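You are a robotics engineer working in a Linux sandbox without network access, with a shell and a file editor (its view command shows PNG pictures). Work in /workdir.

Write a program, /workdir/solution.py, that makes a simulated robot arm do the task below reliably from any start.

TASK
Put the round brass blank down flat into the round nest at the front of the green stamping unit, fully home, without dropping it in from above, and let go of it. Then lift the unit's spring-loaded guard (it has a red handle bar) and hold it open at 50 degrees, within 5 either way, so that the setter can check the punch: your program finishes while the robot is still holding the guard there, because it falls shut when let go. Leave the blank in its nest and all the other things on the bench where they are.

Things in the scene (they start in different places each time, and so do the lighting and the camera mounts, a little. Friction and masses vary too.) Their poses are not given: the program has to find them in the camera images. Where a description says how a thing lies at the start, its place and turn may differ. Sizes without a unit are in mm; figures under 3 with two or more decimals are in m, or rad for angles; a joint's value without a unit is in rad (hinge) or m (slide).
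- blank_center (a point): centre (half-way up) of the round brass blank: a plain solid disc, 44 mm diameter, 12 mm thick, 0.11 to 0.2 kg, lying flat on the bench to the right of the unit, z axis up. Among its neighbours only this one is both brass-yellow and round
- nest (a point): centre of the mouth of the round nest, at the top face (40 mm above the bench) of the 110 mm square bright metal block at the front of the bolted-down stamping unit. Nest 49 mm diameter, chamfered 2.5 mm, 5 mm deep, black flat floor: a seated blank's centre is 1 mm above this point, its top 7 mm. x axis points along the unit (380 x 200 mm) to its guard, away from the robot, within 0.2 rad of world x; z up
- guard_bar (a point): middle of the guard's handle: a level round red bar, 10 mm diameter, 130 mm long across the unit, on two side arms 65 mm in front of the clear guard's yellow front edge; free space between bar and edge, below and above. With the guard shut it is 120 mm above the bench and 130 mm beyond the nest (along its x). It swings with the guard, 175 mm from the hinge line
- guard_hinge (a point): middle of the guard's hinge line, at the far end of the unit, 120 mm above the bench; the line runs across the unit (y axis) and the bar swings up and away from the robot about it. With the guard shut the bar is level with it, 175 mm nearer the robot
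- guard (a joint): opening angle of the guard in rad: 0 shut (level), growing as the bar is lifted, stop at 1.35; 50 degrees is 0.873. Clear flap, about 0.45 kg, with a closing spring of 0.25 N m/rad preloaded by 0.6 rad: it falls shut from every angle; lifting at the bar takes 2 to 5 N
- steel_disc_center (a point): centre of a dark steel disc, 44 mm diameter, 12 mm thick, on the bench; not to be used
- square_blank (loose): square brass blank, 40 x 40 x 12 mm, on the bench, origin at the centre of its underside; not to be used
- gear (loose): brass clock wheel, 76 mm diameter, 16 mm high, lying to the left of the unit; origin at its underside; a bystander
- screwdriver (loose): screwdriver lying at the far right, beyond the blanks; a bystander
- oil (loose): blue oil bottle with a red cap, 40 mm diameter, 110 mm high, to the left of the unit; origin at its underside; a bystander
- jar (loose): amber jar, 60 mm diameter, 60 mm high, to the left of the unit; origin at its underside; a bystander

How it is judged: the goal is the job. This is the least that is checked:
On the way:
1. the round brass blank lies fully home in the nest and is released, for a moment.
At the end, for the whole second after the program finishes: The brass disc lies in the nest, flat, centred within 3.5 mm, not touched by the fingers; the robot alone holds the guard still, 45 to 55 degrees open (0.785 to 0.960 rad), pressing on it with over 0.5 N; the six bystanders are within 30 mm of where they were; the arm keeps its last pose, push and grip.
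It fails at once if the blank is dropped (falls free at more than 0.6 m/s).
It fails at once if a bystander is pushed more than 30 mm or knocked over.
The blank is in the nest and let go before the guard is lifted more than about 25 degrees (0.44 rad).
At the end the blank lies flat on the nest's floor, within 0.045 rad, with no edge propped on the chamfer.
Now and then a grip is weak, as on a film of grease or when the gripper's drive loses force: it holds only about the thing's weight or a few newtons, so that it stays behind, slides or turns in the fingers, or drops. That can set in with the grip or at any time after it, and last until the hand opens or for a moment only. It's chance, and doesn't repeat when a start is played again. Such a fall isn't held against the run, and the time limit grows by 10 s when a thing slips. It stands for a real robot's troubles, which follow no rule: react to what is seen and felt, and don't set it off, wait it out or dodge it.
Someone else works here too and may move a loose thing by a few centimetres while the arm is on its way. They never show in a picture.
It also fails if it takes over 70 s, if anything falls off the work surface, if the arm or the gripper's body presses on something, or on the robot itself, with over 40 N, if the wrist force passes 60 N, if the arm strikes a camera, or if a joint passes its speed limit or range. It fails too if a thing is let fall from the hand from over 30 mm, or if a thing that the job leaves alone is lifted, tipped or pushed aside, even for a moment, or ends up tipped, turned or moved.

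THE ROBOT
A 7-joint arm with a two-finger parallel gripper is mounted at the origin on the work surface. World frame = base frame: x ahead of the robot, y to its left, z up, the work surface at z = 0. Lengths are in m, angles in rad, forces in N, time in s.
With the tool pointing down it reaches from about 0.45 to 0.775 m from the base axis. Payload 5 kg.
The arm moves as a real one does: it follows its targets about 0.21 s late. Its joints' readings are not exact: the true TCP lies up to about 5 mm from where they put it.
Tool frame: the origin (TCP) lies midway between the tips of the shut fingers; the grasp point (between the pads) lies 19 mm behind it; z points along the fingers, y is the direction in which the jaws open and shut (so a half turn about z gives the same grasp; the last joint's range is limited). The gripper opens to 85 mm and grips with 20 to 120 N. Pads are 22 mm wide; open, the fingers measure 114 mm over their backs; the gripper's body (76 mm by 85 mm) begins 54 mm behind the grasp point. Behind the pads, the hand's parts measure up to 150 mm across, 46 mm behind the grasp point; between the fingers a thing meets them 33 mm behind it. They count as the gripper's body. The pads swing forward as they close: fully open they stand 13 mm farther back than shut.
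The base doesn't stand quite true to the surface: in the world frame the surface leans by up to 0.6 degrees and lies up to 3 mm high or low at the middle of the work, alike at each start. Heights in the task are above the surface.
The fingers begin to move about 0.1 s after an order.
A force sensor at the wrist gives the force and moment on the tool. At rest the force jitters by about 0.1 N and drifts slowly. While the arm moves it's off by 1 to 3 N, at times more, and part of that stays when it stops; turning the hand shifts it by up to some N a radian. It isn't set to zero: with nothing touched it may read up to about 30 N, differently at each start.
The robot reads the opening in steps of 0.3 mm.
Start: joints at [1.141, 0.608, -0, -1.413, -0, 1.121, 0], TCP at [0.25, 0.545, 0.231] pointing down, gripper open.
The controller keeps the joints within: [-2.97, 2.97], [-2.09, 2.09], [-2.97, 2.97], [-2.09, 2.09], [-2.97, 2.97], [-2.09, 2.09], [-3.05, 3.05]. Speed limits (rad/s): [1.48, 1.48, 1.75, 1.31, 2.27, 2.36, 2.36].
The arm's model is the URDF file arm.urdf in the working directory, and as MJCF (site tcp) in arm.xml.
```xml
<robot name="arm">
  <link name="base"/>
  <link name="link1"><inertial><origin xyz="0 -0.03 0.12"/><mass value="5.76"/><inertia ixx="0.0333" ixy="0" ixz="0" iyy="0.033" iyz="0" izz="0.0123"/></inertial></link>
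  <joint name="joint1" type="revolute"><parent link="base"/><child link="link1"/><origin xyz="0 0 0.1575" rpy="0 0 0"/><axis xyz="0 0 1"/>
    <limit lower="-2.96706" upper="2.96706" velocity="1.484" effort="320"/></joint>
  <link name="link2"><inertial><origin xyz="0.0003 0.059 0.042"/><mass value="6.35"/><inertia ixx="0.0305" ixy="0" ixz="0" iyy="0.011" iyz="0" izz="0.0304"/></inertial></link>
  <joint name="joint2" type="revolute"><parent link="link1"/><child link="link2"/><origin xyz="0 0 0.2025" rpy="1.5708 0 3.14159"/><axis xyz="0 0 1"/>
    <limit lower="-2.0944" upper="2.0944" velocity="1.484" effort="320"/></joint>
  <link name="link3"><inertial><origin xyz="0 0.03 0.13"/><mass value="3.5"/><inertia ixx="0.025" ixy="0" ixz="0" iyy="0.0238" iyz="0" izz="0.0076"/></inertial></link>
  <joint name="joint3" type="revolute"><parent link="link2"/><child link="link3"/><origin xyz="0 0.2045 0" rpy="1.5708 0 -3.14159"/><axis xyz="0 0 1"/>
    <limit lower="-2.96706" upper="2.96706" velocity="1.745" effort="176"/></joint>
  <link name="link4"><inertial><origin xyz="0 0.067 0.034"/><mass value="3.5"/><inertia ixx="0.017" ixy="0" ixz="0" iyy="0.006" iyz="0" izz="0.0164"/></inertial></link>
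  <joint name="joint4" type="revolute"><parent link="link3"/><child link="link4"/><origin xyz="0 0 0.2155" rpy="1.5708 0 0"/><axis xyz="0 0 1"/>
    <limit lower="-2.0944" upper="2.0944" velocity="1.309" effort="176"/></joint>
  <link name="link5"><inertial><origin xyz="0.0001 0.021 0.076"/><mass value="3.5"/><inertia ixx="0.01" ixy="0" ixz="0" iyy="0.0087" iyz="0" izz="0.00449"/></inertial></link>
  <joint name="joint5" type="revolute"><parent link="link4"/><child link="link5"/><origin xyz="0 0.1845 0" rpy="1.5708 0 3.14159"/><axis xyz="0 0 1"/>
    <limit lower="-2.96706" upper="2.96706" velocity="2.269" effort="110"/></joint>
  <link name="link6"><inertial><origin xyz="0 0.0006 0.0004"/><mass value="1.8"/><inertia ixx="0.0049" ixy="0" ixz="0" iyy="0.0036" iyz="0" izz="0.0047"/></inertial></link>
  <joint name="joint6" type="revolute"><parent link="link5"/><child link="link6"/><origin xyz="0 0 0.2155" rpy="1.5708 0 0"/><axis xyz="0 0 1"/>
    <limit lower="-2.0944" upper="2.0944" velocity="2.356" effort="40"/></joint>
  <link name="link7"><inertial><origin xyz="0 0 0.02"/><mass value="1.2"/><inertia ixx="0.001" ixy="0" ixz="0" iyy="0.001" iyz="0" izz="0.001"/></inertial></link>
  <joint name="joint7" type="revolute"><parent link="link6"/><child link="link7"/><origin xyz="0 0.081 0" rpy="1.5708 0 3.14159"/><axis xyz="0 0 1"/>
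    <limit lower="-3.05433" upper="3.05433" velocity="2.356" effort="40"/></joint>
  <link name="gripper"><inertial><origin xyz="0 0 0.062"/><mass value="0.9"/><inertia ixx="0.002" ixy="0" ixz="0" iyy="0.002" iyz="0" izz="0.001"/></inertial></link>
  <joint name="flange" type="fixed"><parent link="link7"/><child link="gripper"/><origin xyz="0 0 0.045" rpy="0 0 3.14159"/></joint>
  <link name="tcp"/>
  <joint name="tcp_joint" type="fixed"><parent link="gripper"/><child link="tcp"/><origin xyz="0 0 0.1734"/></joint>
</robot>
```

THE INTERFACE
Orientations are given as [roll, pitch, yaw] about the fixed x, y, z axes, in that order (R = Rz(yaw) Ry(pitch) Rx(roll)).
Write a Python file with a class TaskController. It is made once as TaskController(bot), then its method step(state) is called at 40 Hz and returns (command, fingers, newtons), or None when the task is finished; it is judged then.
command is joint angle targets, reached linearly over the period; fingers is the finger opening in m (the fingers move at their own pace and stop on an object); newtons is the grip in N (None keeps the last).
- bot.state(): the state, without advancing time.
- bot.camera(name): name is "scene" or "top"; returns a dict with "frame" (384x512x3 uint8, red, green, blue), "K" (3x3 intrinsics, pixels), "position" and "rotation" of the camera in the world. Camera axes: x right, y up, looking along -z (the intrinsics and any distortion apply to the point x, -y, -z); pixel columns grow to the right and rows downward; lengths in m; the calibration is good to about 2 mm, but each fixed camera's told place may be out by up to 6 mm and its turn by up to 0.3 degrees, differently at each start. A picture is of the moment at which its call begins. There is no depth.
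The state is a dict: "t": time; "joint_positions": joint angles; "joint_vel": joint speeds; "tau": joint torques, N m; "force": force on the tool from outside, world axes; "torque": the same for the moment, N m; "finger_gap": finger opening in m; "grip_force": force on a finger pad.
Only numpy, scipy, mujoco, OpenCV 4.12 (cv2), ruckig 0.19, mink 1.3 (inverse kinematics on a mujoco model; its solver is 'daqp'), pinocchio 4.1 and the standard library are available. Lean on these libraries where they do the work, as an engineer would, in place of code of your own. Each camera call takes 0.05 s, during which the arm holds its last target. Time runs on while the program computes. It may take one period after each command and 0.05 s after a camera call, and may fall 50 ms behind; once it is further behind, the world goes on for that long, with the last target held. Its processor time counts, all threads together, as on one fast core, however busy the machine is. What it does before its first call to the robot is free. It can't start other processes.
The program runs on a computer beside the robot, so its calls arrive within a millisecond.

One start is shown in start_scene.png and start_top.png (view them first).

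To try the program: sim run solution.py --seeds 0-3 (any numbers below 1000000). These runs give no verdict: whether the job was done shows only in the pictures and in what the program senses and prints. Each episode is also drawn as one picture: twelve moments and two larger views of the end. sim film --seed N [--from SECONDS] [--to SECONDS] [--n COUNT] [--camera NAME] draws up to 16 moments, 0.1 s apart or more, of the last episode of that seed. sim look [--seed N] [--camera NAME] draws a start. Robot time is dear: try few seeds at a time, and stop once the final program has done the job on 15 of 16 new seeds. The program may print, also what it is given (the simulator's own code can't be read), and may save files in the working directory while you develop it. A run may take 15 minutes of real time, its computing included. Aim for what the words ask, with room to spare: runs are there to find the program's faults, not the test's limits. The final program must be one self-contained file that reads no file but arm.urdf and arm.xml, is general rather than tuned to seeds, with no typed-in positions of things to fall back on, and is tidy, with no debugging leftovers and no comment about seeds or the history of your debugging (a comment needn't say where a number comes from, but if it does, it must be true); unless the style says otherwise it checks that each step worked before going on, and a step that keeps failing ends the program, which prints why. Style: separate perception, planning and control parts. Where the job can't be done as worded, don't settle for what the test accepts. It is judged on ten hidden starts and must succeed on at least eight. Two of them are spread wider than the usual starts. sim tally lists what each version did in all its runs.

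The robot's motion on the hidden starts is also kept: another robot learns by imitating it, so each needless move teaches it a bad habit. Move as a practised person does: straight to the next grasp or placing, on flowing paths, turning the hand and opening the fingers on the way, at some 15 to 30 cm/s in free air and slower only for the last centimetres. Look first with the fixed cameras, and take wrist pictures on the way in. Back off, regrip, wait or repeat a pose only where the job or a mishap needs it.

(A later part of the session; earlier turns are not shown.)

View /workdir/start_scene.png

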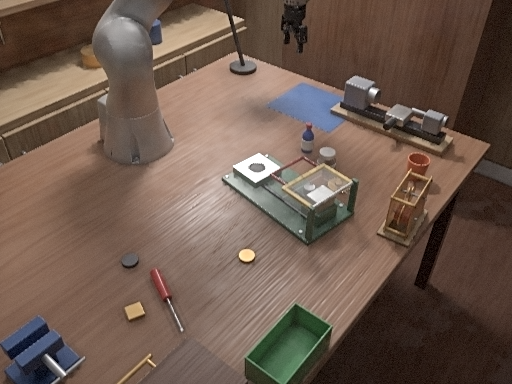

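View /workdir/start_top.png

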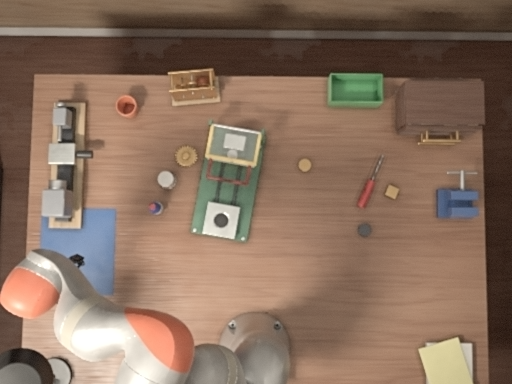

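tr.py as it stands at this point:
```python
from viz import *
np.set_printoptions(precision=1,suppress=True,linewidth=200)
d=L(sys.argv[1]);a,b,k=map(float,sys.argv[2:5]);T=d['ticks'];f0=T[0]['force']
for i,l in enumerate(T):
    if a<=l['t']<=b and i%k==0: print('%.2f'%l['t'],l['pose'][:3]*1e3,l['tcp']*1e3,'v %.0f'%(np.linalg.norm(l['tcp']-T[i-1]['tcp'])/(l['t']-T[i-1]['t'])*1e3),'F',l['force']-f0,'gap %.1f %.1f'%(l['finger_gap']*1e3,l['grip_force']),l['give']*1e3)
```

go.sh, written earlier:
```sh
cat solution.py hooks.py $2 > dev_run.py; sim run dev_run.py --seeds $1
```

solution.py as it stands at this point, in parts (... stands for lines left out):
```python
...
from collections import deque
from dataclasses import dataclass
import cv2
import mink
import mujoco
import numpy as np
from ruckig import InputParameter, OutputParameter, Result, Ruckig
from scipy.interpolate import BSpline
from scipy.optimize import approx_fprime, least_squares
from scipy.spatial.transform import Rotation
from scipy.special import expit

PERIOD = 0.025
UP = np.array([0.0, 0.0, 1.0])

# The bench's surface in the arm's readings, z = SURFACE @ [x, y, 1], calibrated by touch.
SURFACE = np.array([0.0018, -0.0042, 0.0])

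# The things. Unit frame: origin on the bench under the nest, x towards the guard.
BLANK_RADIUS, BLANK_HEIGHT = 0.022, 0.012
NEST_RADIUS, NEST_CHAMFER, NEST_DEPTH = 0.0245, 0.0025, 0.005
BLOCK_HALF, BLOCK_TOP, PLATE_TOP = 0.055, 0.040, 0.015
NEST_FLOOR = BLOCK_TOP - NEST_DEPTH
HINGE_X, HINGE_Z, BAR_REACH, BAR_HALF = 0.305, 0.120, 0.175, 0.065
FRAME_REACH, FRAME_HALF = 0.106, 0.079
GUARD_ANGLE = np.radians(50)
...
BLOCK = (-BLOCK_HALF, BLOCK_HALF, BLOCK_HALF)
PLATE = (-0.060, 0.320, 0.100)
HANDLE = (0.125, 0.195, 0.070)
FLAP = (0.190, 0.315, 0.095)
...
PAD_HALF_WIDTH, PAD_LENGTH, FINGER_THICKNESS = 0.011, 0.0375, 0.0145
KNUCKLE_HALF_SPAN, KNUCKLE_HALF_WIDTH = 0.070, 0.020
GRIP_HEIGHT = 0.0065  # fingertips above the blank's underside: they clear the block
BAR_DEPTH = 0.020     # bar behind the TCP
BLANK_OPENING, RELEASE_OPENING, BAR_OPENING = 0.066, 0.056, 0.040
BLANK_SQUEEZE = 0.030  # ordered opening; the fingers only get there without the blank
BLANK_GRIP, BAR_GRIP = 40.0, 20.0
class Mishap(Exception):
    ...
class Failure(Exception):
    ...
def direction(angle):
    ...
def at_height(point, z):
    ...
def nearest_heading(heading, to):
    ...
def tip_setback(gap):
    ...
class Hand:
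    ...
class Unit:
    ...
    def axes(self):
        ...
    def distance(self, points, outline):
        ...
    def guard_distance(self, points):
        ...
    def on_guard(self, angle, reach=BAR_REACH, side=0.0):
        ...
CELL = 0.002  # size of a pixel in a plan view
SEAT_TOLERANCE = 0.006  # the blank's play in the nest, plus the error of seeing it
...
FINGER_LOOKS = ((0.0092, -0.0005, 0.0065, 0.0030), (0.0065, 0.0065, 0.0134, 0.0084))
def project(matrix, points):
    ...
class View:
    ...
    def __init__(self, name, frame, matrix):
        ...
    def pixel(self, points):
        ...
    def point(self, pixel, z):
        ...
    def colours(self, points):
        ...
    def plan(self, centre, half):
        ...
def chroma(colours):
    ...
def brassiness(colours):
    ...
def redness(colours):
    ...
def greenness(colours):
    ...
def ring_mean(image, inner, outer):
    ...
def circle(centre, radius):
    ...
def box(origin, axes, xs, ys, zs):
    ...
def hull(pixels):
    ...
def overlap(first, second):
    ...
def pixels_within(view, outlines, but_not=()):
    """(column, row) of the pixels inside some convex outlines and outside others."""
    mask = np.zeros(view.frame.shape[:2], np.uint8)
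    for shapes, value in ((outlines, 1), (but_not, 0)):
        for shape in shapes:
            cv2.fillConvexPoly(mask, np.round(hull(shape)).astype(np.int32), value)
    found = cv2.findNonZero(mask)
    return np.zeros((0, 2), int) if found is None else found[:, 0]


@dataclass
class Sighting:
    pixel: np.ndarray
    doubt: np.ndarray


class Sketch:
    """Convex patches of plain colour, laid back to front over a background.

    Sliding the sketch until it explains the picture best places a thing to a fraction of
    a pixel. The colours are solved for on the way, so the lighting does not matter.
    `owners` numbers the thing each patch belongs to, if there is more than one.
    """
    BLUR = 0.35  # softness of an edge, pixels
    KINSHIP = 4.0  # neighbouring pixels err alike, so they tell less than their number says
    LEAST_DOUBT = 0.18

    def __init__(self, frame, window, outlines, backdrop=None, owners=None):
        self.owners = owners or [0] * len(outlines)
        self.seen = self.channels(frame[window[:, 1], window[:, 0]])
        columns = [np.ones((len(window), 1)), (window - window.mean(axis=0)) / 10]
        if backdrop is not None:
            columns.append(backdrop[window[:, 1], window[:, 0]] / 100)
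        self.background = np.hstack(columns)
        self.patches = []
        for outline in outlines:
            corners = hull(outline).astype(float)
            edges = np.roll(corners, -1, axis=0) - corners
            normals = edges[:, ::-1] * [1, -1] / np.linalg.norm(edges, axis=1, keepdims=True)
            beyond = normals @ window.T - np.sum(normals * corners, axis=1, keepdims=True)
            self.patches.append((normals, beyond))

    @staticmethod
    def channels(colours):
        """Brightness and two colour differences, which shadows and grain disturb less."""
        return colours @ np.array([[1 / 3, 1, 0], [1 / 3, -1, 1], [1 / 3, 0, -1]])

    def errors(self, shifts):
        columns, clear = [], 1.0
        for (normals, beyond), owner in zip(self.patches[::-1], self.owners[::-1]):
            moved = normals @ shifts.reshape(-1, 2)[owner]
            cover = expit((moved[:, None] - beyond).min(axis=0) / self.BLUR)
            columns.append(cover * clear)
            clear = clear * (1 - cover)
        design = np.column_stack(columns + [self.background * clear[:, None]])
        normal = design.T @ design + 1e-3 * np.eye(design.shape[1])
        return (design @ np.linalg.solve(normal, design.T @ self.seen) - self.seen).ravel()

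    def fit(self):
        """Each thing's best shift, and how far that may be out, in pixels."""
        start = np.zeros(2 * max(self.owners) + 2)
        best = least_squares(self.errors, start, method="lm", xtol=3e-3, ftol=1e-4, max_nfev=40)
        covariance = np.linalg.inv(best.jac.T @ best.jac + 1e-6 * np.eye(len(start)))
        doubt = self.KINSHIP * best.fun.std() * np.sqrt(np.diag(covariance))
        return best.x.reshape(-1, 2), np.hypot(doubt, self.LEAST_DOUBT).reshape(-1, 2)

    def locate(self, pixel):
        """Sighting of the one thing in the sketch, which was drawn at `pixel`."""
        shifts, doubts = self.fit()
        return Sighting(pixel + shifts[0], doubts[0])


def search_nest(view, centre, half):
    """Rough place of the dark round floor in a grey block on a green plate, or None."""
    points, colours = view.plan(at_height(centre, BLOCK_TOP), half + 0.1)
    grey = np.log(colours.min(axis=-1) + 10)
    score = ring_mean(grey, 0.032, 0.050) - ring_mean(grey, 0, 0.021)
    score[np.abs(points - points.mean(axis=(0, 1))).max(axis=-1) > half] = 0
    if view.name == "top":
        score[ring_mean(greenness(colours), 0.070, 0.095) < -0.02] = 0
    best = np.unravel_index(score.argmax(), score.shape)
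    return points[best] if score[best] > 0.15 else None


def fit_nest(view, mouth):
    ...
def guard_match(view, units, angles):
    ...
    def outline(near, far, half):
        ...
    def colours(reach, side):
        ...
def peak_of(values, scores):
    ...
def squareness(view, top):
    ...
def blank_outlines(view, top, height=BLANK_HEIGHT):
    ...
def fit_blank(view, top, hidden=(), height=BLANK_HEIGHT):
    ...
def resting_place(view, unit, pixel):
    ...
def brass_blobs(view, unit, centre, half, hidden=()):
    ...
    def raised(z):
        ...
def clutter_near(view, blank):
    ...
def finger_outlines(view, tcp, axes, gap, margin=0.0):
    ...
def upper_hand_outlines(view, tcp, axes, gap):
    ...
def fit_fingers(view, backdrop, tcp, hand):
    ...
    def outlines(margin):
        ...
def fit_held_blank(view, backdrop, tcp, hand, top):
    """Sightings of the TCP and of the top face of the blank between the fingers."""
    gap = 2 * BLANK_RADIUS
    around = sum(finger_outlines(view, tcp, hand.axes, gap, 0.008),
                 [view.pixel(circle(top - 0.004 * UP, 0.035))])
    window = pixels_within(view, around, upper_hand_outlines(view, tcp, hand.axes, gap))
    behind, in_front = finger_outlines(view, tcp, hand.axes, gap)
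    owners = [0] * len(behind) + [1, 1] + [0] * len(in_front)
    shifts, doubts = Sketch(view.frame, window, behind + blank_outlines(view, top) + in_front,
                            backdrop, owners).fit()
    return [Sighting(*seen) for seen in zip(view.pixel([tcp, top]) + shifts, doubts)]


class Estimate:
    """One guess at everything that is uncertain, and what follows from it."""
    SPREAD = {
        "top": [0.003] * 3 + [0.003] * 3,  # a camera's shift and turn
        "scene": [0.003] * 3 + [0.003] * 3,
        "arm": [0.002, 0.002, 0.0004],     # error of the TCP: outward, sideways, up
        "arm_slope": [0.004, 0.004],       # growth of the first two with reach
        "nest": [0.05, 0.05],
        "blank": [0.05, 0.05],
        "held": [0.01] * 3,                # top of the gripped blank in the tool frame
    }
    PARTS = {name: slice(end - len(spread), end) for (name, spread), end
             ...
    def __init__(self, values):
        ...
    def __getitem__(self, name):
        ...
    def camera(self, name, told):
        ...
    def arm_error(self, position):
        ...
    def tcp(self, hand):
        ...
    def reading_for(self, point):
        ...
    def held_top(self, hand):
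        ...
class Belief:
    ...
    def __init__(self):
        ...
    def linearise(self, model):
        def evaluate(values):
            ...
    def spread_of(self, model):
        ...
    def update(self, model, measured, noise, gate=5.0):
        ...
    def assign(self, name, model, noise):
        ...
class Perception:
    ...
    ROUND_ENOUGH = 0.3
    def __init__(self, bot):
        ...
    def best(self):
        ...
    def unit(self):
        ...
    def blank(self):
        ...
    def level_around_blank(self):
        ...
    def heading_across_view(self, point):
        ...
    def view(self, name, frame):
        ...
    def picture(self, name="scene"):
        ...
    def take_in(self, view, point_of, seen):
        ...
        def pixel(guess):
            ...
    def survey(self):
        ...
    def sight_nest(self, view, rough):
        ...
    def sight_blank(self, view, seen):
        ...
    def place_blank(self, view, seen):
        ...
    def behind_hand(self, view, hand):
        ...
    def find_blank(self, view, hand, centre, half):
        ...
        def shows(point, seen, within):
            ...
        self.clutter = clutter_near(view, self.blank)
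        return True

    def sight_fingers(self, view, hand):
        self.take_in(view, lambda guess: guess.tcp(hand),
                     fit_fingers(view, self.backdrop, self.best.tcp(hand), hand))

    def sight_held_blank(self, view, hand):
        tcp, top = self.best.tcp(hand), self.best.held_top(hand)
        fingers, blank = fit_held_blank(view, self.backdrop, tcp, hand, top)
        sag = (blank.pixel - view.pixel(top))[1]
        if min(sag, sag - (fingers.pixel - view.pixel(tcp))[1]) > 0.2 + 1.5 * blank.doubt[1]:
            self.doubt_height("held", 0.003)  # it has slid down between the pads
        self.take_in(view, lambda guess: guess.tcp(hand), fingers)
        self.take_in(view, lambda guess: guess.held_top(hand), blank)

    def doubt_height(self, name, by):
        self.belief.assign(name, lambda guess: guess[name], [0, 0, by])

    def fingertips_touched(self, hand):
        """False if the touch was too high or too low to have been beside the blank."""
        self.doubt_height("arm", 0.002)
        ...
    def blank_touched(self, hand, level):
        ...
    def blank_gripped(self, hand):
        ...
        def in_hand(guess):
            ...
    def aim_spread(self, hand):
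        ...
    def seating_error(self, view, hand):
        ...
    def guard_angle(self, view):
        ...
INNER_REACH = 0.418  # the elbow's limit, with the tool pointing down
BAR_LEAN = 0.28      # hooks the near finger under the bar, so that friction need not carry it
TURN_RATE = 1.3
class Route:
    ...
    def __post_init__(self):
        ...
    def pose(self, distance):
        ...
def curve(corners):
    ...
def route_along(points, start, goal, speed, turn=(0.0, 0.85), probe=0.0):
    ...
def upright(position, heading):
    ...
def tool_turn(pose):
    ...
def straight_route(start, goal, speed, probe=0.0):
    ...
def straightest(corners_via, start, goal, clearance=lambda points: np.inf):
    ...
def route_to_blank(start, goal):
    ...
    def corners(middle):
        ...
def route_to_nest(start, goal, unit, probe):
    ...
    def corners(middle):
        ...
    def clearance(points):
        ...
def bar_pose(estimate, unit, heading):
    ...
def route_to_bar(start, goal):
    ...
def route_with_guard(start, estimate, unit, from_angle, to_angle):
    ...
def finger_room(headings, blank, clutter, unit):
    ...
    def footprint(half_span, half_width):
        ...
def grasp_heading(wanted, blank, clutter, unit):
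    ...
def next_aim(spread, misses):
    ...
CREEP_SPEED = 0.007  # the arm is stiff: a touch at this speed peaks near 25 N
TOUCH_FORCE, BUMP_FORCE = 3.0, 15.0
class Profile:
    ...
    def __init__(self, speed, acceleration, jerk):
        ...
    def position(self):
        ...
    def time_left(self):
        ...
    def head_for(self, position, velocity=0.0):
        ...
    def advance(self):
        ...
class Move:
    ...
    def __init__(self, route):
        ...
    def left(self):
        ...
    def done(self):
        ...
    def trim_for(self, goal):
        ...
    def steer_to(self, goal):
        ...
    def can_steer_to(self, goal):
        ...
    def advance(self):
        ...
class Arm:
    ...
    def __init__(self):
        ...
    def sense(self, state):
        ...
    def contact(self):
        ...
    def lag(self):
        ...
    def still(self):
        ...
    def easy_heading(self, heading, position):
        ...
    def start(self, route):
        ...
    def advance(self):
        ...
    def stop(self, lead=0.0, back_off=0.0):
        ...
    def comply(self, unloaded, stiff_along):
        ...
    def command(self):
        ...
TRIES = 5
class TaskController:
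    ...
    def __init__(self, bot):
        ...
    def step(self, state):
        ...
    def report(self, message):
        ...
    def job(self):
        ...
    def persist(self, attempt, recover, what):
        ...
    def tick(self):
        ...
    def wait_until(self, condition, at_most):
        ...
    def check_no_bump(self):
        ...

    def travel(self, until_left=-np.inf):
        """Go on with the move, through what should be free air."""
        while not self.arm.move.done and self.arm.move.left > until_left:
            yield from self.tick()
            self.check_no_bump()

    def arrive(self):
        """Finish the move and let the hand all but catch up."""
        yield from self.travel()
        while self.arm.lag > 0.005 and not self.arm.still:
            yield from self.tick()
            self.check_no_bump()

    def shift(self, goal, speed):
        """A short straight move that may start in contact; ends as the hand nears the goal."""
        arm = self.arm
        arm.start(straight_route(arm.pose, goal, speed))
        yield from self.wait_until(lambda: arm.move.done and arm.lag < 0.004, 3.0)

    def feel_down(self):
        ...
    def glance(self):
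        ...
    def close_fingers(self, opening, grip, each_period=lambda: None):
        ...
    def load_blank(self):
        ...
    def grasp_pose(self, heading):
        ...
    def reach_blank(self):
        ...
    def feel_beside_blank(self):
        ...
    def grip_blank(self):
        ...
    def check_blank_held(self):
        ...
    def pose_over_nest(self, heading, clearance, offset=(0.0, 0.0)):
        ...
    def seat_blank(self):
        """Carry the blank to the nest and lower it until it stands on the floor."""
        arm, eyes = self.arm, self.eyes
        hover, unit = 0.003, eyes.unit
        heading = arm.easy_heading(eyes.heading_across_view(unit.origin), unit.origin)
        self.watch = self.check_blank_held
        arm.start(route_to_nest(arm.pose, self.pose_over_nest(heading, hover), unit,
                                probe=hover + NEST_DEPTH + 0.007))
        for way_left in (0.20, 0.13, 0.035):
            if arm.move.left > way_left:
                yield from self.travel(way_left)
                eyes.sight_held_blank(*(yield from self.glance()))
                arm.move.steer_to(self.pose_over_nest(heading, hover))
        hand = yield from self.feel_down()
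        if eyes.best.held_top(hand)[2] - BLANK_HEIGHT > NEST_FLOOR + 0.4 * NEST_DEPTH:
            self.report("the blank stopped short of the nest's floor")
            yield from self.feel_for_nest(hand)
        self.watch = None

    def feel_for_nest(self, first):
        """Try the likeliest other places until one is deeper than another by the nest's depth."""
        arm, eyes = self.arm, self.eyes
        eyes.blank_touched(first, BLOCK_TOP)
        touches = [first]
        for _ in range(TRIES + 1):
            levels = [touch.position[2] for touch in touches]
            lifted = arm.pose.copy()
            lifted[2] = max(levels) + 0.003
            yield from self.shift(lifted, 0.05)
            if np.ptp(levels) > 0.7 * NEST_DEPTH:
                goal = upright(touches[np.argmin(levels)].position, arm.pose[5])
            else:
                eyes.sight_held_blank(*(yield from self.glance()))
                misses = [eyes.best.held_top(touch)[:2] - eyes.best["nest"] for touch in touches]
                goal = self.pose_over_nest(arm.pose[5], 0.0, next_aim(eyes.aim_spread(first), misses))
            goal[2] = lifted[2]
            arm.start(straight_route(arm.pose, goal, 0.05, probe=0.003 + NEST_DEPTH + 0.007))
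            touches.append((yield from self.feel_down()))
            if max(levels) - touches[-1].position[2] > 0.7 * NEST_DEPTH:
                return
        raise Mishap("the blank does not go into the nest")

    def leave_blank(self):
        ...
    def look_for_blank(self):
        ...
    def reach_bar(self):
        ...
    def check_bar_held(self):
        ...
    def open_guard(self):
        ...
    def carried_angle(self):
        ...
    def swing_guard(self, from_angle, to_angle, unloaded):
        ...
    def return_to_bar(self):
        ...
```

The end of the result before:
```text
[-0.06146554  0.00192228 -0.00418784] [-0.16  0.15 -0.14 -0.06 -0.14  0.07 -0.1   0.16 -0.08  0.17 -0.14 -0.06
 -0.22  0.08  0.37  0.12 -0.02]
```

```bash
cd /workdir; sed -i 's/SURFACE = np.array(\[0.0018, -0.0042, 0.0\])/SURFACE = np.array([0.0019, -0.0042, -0.00006])/' solution.py; sh go.sh 3,4,6,11
```

```text
seed 3: ran (22.52 s, 0.09 s of it while the program computed)
  peaks (forces smoothed over 0.04 s; joint_speed as a share of its limit): {'wrist_N': 25.94, 'joint_speed': 0.45}; upsets: ['blank was moved 25 mm at 3.1 s']
  printed:
    4.9 s: the hand bumped into something
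    7.2 s: the hand bumped into something
    21.2 s: blank seated, guard held at 50.0 degrees
    0.0 nest 0.05,-0.18~0.19 | 0.0 nest 0.89,0.12~0.20 | 0.0 blan 0.75,0.20~0.24 | 3.7 fing -1.34,1.32~0.23 | 3.9 fing -0.02,-0.09~0.23 | 4.2 fing -0.19,-0.20~0.24 | 6.5 fing -0.06,-0.12~0.26 | 8.8 fing -0.19,-0.25~0.26 | TOUCH 11.0 above floor -46.77 off [  -2.  -307.5] | DOUBT arm | 11.0 fing 0.19~0.00 | DOUBT held | 12.8 held -0.22,-0.11~0.28 | 12.8 held 0.18,3.13~0.53 | 13.1 held 0.08,-0.04~0.32 | 13.1 held -0.78,-0.70~0.40 | 13.5 held 0.05,0.23~0.36 | 13.5 held 0.05,-1.50~0.36 | TOUCH 16.0 above floor -5.37 off [-0. -0.] | SEAT 4.0 [ 2.7 -2.9] | weight -1.6 off [2.1 1. ] | barF close [-6.2 -0.4  1.6] max 17 end 6 gap 9.3 kin 52.2
    id 401600 nest [423.1  26.7] blank [ 421.3 -281.5   12. ] arm [ 0.9 -0.4  0.1] held [ 1.2  0.1 -2.2] cpu [260.2  49.1  44.3  40.1]
seed 4: ran (21.18 s, 0.13 s of it while the program computed)
  peaks (forces smoothed over 0.04 s; joint_speed as a share of its limit): {'wrist_N': 30.98, 'joint_speed': 0.57}
  printed:
    4.9 s: the hand bumped into something
    7.2 s: the hand bumped into something
    19.8 s: blank seated, guard held at 48.5 degrees
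    0.0 nest 0.07,0.31~0.19 | 0.0 nest -0.72,-1.00~0.21 | 0.0 blan -0.91,0.92~0.22 | 3.7 fing -1.37,-0.07~0.32 | 3.9 fing 0.02,-0.20~0.23 | 4.2 fing -0.04,-0.07~0.22 | 6.5 fing -0.11,-0.03~0.21 | 8.8 fing -0.03,0.03~0.22 | TOUCH 11.0 above floor -46.54 off [ -94.2 -332.5] | DOUBT arm | 11.0 fing 0.03~0.00 | 12.9 held 0.14,0.01~0.30 | 12.9 held -0.02,-0.28~0.30 | 13.2 held -0.37,0.33~0.30 | 13.2 held 0.60,-0.06~0.40 | 13.6 held -0.22,0.26~0.44 | 13.6 held 0.10,0.62~0.44 | TOUCH 15.3 above floor 0.24 off [-0. -0.] | SEAT 5.5 [ 3.4 -4.3] | weight -1.1 off [-1.7  1.7] | barF close [-2.3  0.8  1.6] max 16 end 6 gap 9.3 kin 49.0
    id 391552 nest [457.8 105.5] blank [ 363.8 -227.2   12. ] arm [-1.2 -1.   0. ] held [-0.6 -0.2 -7.7] cpu [263.2  40.2  37.8  31.6]
seed 6: ran (20.76 s, 0.13 s of it while the program computed)
  peaks (forces smoothed over 0.04 s; joint_speed as a share of its limit): {'wrist_N': 23.28, 'joint_speed': 0.51}
  printed:
    4.6 s: the hand bumped into something
    7.0 s: the hand bumped into something
    19.4 s: blank seated, guard held at 47.8 degrees
    0.0 nest 0.04,0.42~0.18 | 0.0 nest -0.81,-0.94~0.20 | 0.0 blan 0.14,0.67~0.22 | 3.4 fing -1.56,1.03~0.23 | 3.7 fing 0.07,0.23~0.31 | 3.9 fing 0.18,0.25~0.22 | 6.2 fing 0.06,0.10~0.23 | 8.6 fing 0.05,0.13~0.23 | TOUCH 10.7 above floor -46.80 off [ 100.3 -264.9] | DOUBT arm | 10.7 fing 0.19~0.00 | 12.5 held 0.57,0.22~0.28 | 12.5 held -0.29,0.07~0.28 | 12.8 held 0.07,-0.13~0.31 | 12.8 held -0.54,0.39~0.28 | 13.2 held 0.12,0.42~0.28 | 13.2 held -0.28,0.63~0.33 | TOUCH 14.8 above floor 0.05 off [ 0.2 -0.1] | SEAT 2.4 [ 1.3 -1.9] | weight -0.7 off [-307.   242.9] | barF close [ 8.  -0.5  0.9] max 19 end 4 gap 9.3 kin 49.4
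    id 370478 nest [418.5  74.5] blank [ 519.5 -190.9   12. ] arm [-1.  -2.3  0.1] held [ 0.5  0.4 -7.5] cpu [269.8  38.7  37.7  36.4]
seed 11: ran (22.8 s, 0.12 s of it while the program computed)
  peaks (forces smoothed over 0.04 s; joint_speed as a share of its limit): {'wrist_N': 18.95, 'joint_speed': 0.6}
  printed:
    5.5 s: the hand bumped into something
    7.9 s: the hand bumped into something
    21.4 s: blank seated, guard held at 47.8 degrees
    0.0 nest 0.14,0.03~0.19 | 0.0 nest -0.90,1.69~0.20 | 0.0 blan -0.00,1.76~0.20 | 4.3 fing -2.56,-0.47~0.29 | 4.6 fing -0.60,-0.16~0.20 | 4.8 fing -0.62,0.14~0.22 | 7.2 fing -0.22,0.63~0.23 | 9.5 fing -0.26,0.30~0.23 | TOUCH 11.6 above floor -46.32 off [ -10. -595.] | DOUBT arm | 11.6 fing -0.34~0.00 | 14.5 held -1.37,1.25~0.29 | 14.5 held -0.35,0.48~0.34 | 14.8 held 0.06,0.26~0.29 | 14.8 held -0.21,-0.31~0.34 | DOUBT held | 15.2 held 0.10,-0.10~0.35 | 15.2 held -0.32,1.19~0.33 | TOUCH 16.9 above floor 0.03 off [ 0.1 -0. ] | SEAT 2.5 [ 1.4 -2.1] | weight -0.8 off [-0.1  4.8] | barF close [ 6.2 -1.1  1.4] max 24 end 5 gap 9.3 kin 49.3
    id 386228 nest [401.6 133.8] blank [ 392.4 -463.1   12. ] arm [-2.8 -2.1 -0.3] held [-0.1  0.3 -3.6] cpu [297.8  39.4  37.4  34.5]
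seed 3 drawn, picture: /workdir/pics/film_42_3.png
seed 4 drawn, picture: /workdir/pics/film_42_4.png
seed 6 drawn, picture: /workdir/pics/film_42_6.png
seed 11 drawn, picture: /workdir/pics/film_42_11.png
4 run
```

```bash
cd /workdir; python tr.py 370478 3.9 4.9 2
```

```text
3.93 [ 521.7 -189.    13.4] [ 521.2 -186.5   45.5] v 182 F [ 1.1 -1.3 -2.4] gap 66.0 0.0 [0. 0. 0.]
3.98 [ 521.4 -189.    10. ] [ 521.5 -187.3   37.5] v 158 F [ 0.2 -1.4 -1. ] gap 66.0 0.0 [0. 0. 0.]
4.03 [ 521.4 -189.     7.8] [ 521.6 -187.9   30.3] v 139 F [ 0.1 -2.4 -0.9] gap 66.0 0.0 [0. 0. 0.]
4.08 [ 521.5 -189.     6.6] [ 521.6 -188.3   24.1] v 119 F [-0.5 -2.2 -0.7] gap 66.0 0.0 [0. 0. 0.]
4.13 [ 521.5 -189.     6.2] [ 521.6 -188.5   19. ] v 96 F [ 0.2 -1.6 -1. ] gap 66.0 0.0 [0. 0. 0.]
4.18 [ 521.5 -189.     6.2] [ 521.5 -188.7   15. ] v 76 F [ 0.5 -1.3 -0.7] gap 66.0 0.0 [0. 0. 0.]
4.23 [ 521.5 -189.     6.2] [ 521.5 -188.8   12. ] v 54 F [ 0.5 -1.5 -0.6] gap 66.0 0.0 [0. 0. 0.]
4.28 [ 521.5 -189.     6.2] [ 521.4 -188.8   10. ] v 37 F [ 0.4 -1.  -0.6] gap 66.0 0.0 [0. 0. 0.]
4.33 [ 521.5 -189.     6.2] [ 521.4 -188.9    8.6] v 25 F [ 0.3 -1.5  0. ] gap 66.0 0.0 [0. 0. 0.]
4.38 [ 521.5 -189.     6.2] [ 521.4 -188.9    7.7] v 15 F [ 0.3 -1.5 -0.3] gap 63.6 0.0 [0. 0. 0.]
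4.43 [ 521.5 -189.     6.2] [ 521.4 -188.9    7.2] v 10 F [ 0.2 -1.4 -0.2] gap 56.4 0.0 [0. 0. 0.]
4.48 [ 521.5 -189.     6.2] [ 521.4 -189.     6.8] v 6 F [ 0.2 -1.7 -0.4] gap 49.2 0.0 [0. 0. 0.]
4.53 [ 521.5 -189.     6.2] [ 521.5 -189.     6.6] v 3 F [-5.8 -0.5 31.3] gap 42.0 34.6 [0. 0. 0.]
4.58 [ 521.5 -189.     6.2] [ 521.6 -189.     6.8] v 1 F [-4.3 -0.1 21.3] gap 41.6 37.6 [0. 0. 0.]
4.63 [ 521.  -188.9    9.7] [ 521.6 -189.     6.8] v 1 F [-4.9  0.  22.6] gap 41.6 37.7 [0. 0. 0.]
4.68 [ 521.  -188.9    9.7] [ 521.6 -189.     6.8] v 0 F [-5.1 -0.2 23.2] gap 41.6 37.8 [0. 0. 0.]
4.73 [ 521.  -188.9    9.7] [ 521.5 -189.     7.1] v 8 F [-0.4 -1.3  2.4] gap 41.3 40.1 [0. 0. 0.]
4.78 [ 521.  -188.9    9.7] [ 521.3 -189.     7.6] v 12 F [ 0.2 -1.8  0.3] gap 47.5 0.0 [0. 0. 0.]
4.83 [ 521.  -188.9   10. ] [ 521.2 -189.     8.2] v 12 F [ 0.3 -1.6  0.1] gap 54.7 0.0 [0. 0. 0.]
4.88 [ 521.  -188.9   11. ] [ 521.2 -189.     8.7] v 10 F [ 0.2 -1.4 -0. ] gap 61.9 0.0 [0. 0. 0.]
```

```bash
cd /workdir; python - <<'E'
s=open('solution.py').read()
def rep(a,b):
    global s
    assert s.count(a)==1,(s.count(a),a); s=s.replace(a,b)
def between(a,b,new):
    global s
    i=s.index(a);j=s.index(b,i) if b else len(s);s=s[:i]+new+s[j:]
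rep("    `owners` numbers the thing each patch belongs to, if there is more than one.\n","")
rep("backdrop=None, owners=None):\n        self.owners = owners or [0] * len(outlines)\n","backdrop=None):\n")
between("    def errors(self, shifts):","            columns.append(cover",'''    def errors(self, shift):
        columns, clear = [], 1.0
        for normals, beyond in reversed(self.patches):
            cover = expit(((normals @ shift)[:, None] - beyond).min(axis=0) / self.BLUR)
''')
between("    def fit(self):","def search_nest",'''    def locate(self, pixel):
        """Sighting of the point of the sketch that was drawn at `pixel`."""
        best = least_squares(self.errors, np.zeros(2), method="lm", xtol=3e-3, ftol=1e-4,
                             max_nfev=40)
        covariance = np.linalg.inv(best.jac.T @ best.jac + 1e-6 * np.eye(2))
        doubt = self.KINSHIP * best.fun.std() * np.sqrt(np.diag(covariance))
        return Sighting(pixel + best.x, np.hypot(doubt, self.LEAST_DOUBT))


''')
rep('"""Sightings of the TCP and of the top face of the blank between the fingers."""','"""Sighting of the gripped blank\'s top face, helped by the fingers on either side."""')
between("    owners = [0]","class Estimate",'''    outlines = behind + blank_outlines(view, top) + in_front
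    return Sketch(view.frame, window, outlines, backdrop).locate(view.pixel(top))


''')
between("    def sight_held_blank(","    def doubt_height",'''    def sight_held_blank(self, view, hand):
        self.take_in(view, lambda guess: guess.held_top(hand), fit_held_blank(
            view, self.backdrop, self.best.tcp(hand), hand, self.best.held_top(hand)))

''')
rep('''    def arrive(self):
        """Finish the move and let the hand all but catch up."""
        yield from self.travel()
        while self.arm.lag > 0.005 and''','''    def arrive(self):
        """Finish the move and let the hand all but catch up."""
        yield from self.travel()
        while self.arm.lag > 0.002 and''')
rep("arm.move.done and arm.lag < 0.004, 3.0","arm.move.done and arm.lag < 0.002, 3.0")
rep('''        for way_left in (0.20, 0.13, 0.035):''','''        lift_off = arm.hand.position[2] + 0.001  # until then the blank presses on the bench
        yield from self.wait_until(lambda: arm.hand.position[2] > lift_off, 0.5)
        for way_left in (0.20, 0.13, 0.035):''')
rep('''        eyes.blank_touched(first, BLOCK_TOP)''','''        eyes.blank_touched(first, BLOCK_TOP)''')
open('solution.py','w').write(s)
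E
cat > truth.py <<'E'

class TaskController(TaskController):
    def job(s):
        s.eyes.survey();e=s.eyes;a=s.arm;first=e.view('top',_L['pics'][0][2])
        yield from s.persist(s.load_blank,s.look_for_blank,'loading')
        a.stop(1.0);r=np.hypot(*a.pose[:2])+.03;az=np.arctan2(a.pose[1],a.pose[0])-.55
        a.start(straight_route(a.pose,upright(at_height(r*direction(az),.2),a.pose[5]),.3));yield from s.travel();yield from s.wait_until(lambda:False,.2)
        v=e.picture('top');m=at_height(e.best['nest'],.04)
        def block(v):
            o=v.pixel(box(m,e.unit.axes,(-.055,.055),(-.055,.055),(0,)));w=pixels_within(v,[v.pixel(box(m,e.unit.axes,(-.06,.063),(-.066,.066),(0,)))],[v.pixel(circle(m,.04))])
            return v.point(Sketch(v.frame,w,[o]).locate(v.pixel(m)).pixel,.04)
        n0=block(v);b=v.point(fit_blank(v,m+.007*UP,(),.002).pixel,.047);n1=v.point(fit_nest(v.__class__('top',first.frame,v.matrix),m).pixel,.04)
        _L['ev'].append('TRUTH blank-block %s  nestfit-block %s'%((b-n0)[:2]*1e3,(n1-n0)[:2]*1e3))
E
sh go.sh 3,4,6,11,7,8 truth.py
```

```text
seed 3: ran (12.63 s, 0.11 s of it while the program computed)
  peaks (forces smoothed over 0.04 s; joint_speed as a share of its limit): {'wrist_N': 20.01, 'joint_speed': 0.45}; upsets: ['blank was moved 25 mm at 3.1 s']
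  printed:
    0.0 nest 0.05,-0.18~0.19 | 0.0 nest 0.89,0.12~0.20 | 0.0 blan 0.75,0.20~0.24 | 3.7 fing -1.35,1.32~0.23 | 4.0 fing -0.00,-0.11~0.23 | 4.2 fing -0.17,-0.28~0.37 | 6.1 held -0.07,-0.15~0.25 | 6.4 held 0.21,0.12~0.27 | 6.8 held -0.01,0.38~0.26 | TOUCH 8.4 above floor 0.24 off [-0.  0.] | SEAT 3.8 [ 2.6 -2.8] | TRUTH blank-block [0.2 0.7]  nestfit-block [0.9 1.3] | weight -1.3 off [0.3 1.5] | barF close [-0.7  0.   0.1] max 30 end 1 gap 56.1 kin 17.2
    id 401600 nest [421.   25.7] blank [ 419.1 -281.9   12. ] arm [ 0.6 -2.  -0. ] held [-0.1 -0.  -7.2] cpu [232.9  37.3  35.4  33. ]
seed 4: ran (12.77 s, 0.15 s of it while the program computed)
  peaks (forces smoothed over 0.04 s; joint_speed as a share of its limit): {'wrist_N': 23.56, 'joint_speed': 0.46}
  printed:
    0.0 nest 0.07,0.31~0.19 | 0.0 nest -0.72,-1.00~0.21 | 0.0 blan -0.91,0.92~0.22 | 3.7 fing -1.40,-0.09~0.32 | 3.9 fing 0.04,-0.20~0.23 | 4.2 fing -0.00,-0.05~0.22 | 6.2 held 0.23,-0.13~0.23 | 6.5 held -0.15,0.22~0.24 | 6.8 held -0.11,0.46~0.29 | TOUCH 8.4 above floor 0.42 off [-0. -0.] | SEAT 5.6 [ 3.1 -4.6] | TRUTH blank-block [-0.5 -0.8]  nestfit-block [-0.3 -0.5] | weight -1.3 off [-3.3 -2.9] | barF close [-0.7  0.7 -0.3] max 34 end 2 gap 56.1 kin 23.2
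    id 391552 nest [458.  104.8] blank [ 363.9 -228.    12. ] arm [-1.2 -1.2  0. ] held [ 0.1 -0.2 -7.2] cpu [221.6  30.5  28.4  26.4]
seed 6: ran (12.2 s, 0.1 s of it while the program computed)
  peaks (forces smoothed over 0.04 s; joint_speed as a share of its limit): {'wrist_N': 22.5, 'joint_speed': 0.44}
  printed:
    0.0 nest 0.04,0.42~0.18 | 0.0 nest -0.81,-0.94~0.20 | 0.0 blan 0.14,0.67~0.22 | 3.4 fing -1.56,1.04~0.23 | 3.6 fing 0.12,0.53~0.42 | 3.9 fing 0.14,0.22~0.22 | 5.6 held 0.08,0.04~0.23 | 5.9 held -0.23,0.21~0.23 | 6.3 held 0.22,0.66~0.22 | TOUCH 8.0 above floor 0.21 off [ 0. -0.] | SEAT 2.9 [ 1.7 -2.3] | TRUTH blank-block [ 0.2 -0.7]  nestfit-block [ 0.5 -0.3] | weight -1.3 off [-25.6  18.7] | barF close [-0.3  0.5  0.1] max 30 end 2 gap 56.1 kin 19.9
    id 370478 nest [419.   74.5] blank [ 520.  -190.8   12. ] arm [-0.8 -2.2 -0. ] held [ 0.4 -0.  -7. ] cpu [265.   30.1  29.5  16.2]
seed 11: ran (18.58 s, 0.16 s of it while the program computed)
  peaks (forces smoothed over 0.04 s; joint_speed as a share of its limit): {'wrist_N': 20.24, 'joint_speed': 0.46}
  printed:
    6.1 s: the blank slipped out of the fingers
    12.4 s: the blank stopped short of the nest's floor
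    0.0 nest 0.14,0.03~0.19 | 0.0 nest -0.90,1.69~0.20 | 0.0 blan -0.00,1.76~0.20 | 4.4 fing -2.56,-0.46~0.29 | 4.6 fing -0.61,-0.15~0.21 | 4.9 fing -0.61,0.13~0.22 | 7.7 fing -0.14,0.70~0.22 | 10.7 held -1.28,1.19~0.24 | 10.9 held -0.05,0.26~0.25 | 11.4 held 0.00,0.73~0.27 | TOUCH 12.4 above floor 4.41 off [ 0. -0.] | DOUBT held | 12.4 blan 0.59~0.00 | 12.8 held -0.68,-0.50~0.28 | TOUCH 14.3 above floor 0.57 off [ 2.  -1.5] | SEAT 2.8 [ 1.7 -2.2] | TRUTH blank-block [-0.7 -0.9]  nestfit-block [-0.8 -0.4] | weight -1.3 off [1.2 1.4] | barF close [-0.2  0.5 -0.2] max 29 end 0 gap 56.1 kin 25.6
    id 386228 nest [402.4 133.7] blank [ 393.2 -463.3   12. ] arm [-2.9 -1.5 -0. ] held [ 1.1  0.2 -7.7] cpu [225.4  33.7  25.8  25.4]
seed 7: ran (12.9 s, 0.1 s of it while the program computed)
  peaks (forces smoothed over 0.04 s; joint_speed as a share of its limit): {'wrist_N': 19.57, 'joint_speed': 0.45}
  printed:
    0.0 nest -0.36,-0.37~0.18 | 0.0 nest 0.17,-1.60~0.20 | 0.0 blan 0.07,0.28~0.23 | 3.7 fing -0.31,0.59~0.24 | 3.9 fing -0.15,-0.31~0.23 | 4.2 fing -0.09,-0.16~0.29 | 6.2 held 0.19,0.39~0.28 | 6.5 held 0.37,0.50~0.32 | 6.9 held -0.22,0.26~0.28 | TOUCH 8.6 above floor 0.14 off [-0. -0.] | SEAT 3.9 [ 2.7 -2.8] | TRUTH blank-block [-0.1 -0. ]  nestfit-block [0.5 0.5] | weight -1.1 off [-0.9  0.6] | barF close [-0.6  0.7  0.1] max 31 end 1 gap 56.1 kin 20.6
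    id 359705 nest [457.2  73. ] blank [ 438.1 -295.7   12. ] arm [ 0.  -2.1  0. ] held [ 0.9 -0.2 -7. ] cpu [231.7  26.4  20.7  19.5]
seed 8: ran (13.37 s, 0.14 s of it while the program computed)
  peaks (forces smoothed over 0.04 s; joint_speed as a share of its limit): {'wrist_N': 20.93, 'joint_speed': 0.47}; upsets: ['blank was moved 16 mm at 3.2 s']
  printed:
    7.1 s: the blank stopped short of the nest's floor
    0.0 nest -0.31,0.14~0.19 | 0.0 nest 2.28,2.87~0.21 | 0.0 blan 0.59,0.48~0.26 | 3.3 fing -0.05,1.67~0.24 | 3.5 fing -0.08,0.09~0.23 | 3.8 fing -0.33,-0.05~0.32 | 5.4 held -0.34,0.60~0.24 | 5.7 held 0.36,0.41~0.27 | 6.1 held 0.04,0.46~0.28 | TOUCH 7.1 above floor 4.84 off [ 0. -0.] | DOUBT held | 7.1 blan 0.16~0.00 | 7.5 held -0.31,-0.55~0.23 | TOUCH 9.1 above floor 0.59 off [ 2.  -1.5] | SEAT 5.9 [ 5.  -3.3] | TRUTH blank-block [-1.1 -1.9]  nestfit-block [-0.5 -0.9] | weight -0.8 off [-4.1  1.8] | barF close [-0.1  0.9 -0.4] max 32 end 2 gap 56.1 kin 18.7
    id 374848 nest [439.1 118.4] blank [ 454.3 -150.3   12. ] arm [ 1.4 -1.4 -0. ] held [ 1.7  0.1 -7.3] cpu [238.4  29.2  25.3  22.4]
seed 3 drawn, picture: /workdir/pics/film_48_3.png
seed 4 drawn, picture: /workdir/pics/film_48_4.png
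seed 6 drawn, picture: /workdir/pics/film_48_6.png
seed 7 drawn, picture: /workdir/pics/film_48_7.png
seed 8 drawn, picture: /workdir/pics/film_48_8.png
seed 11 drawn, picture: /workdir/pics/film_48_11.png
6 run
```

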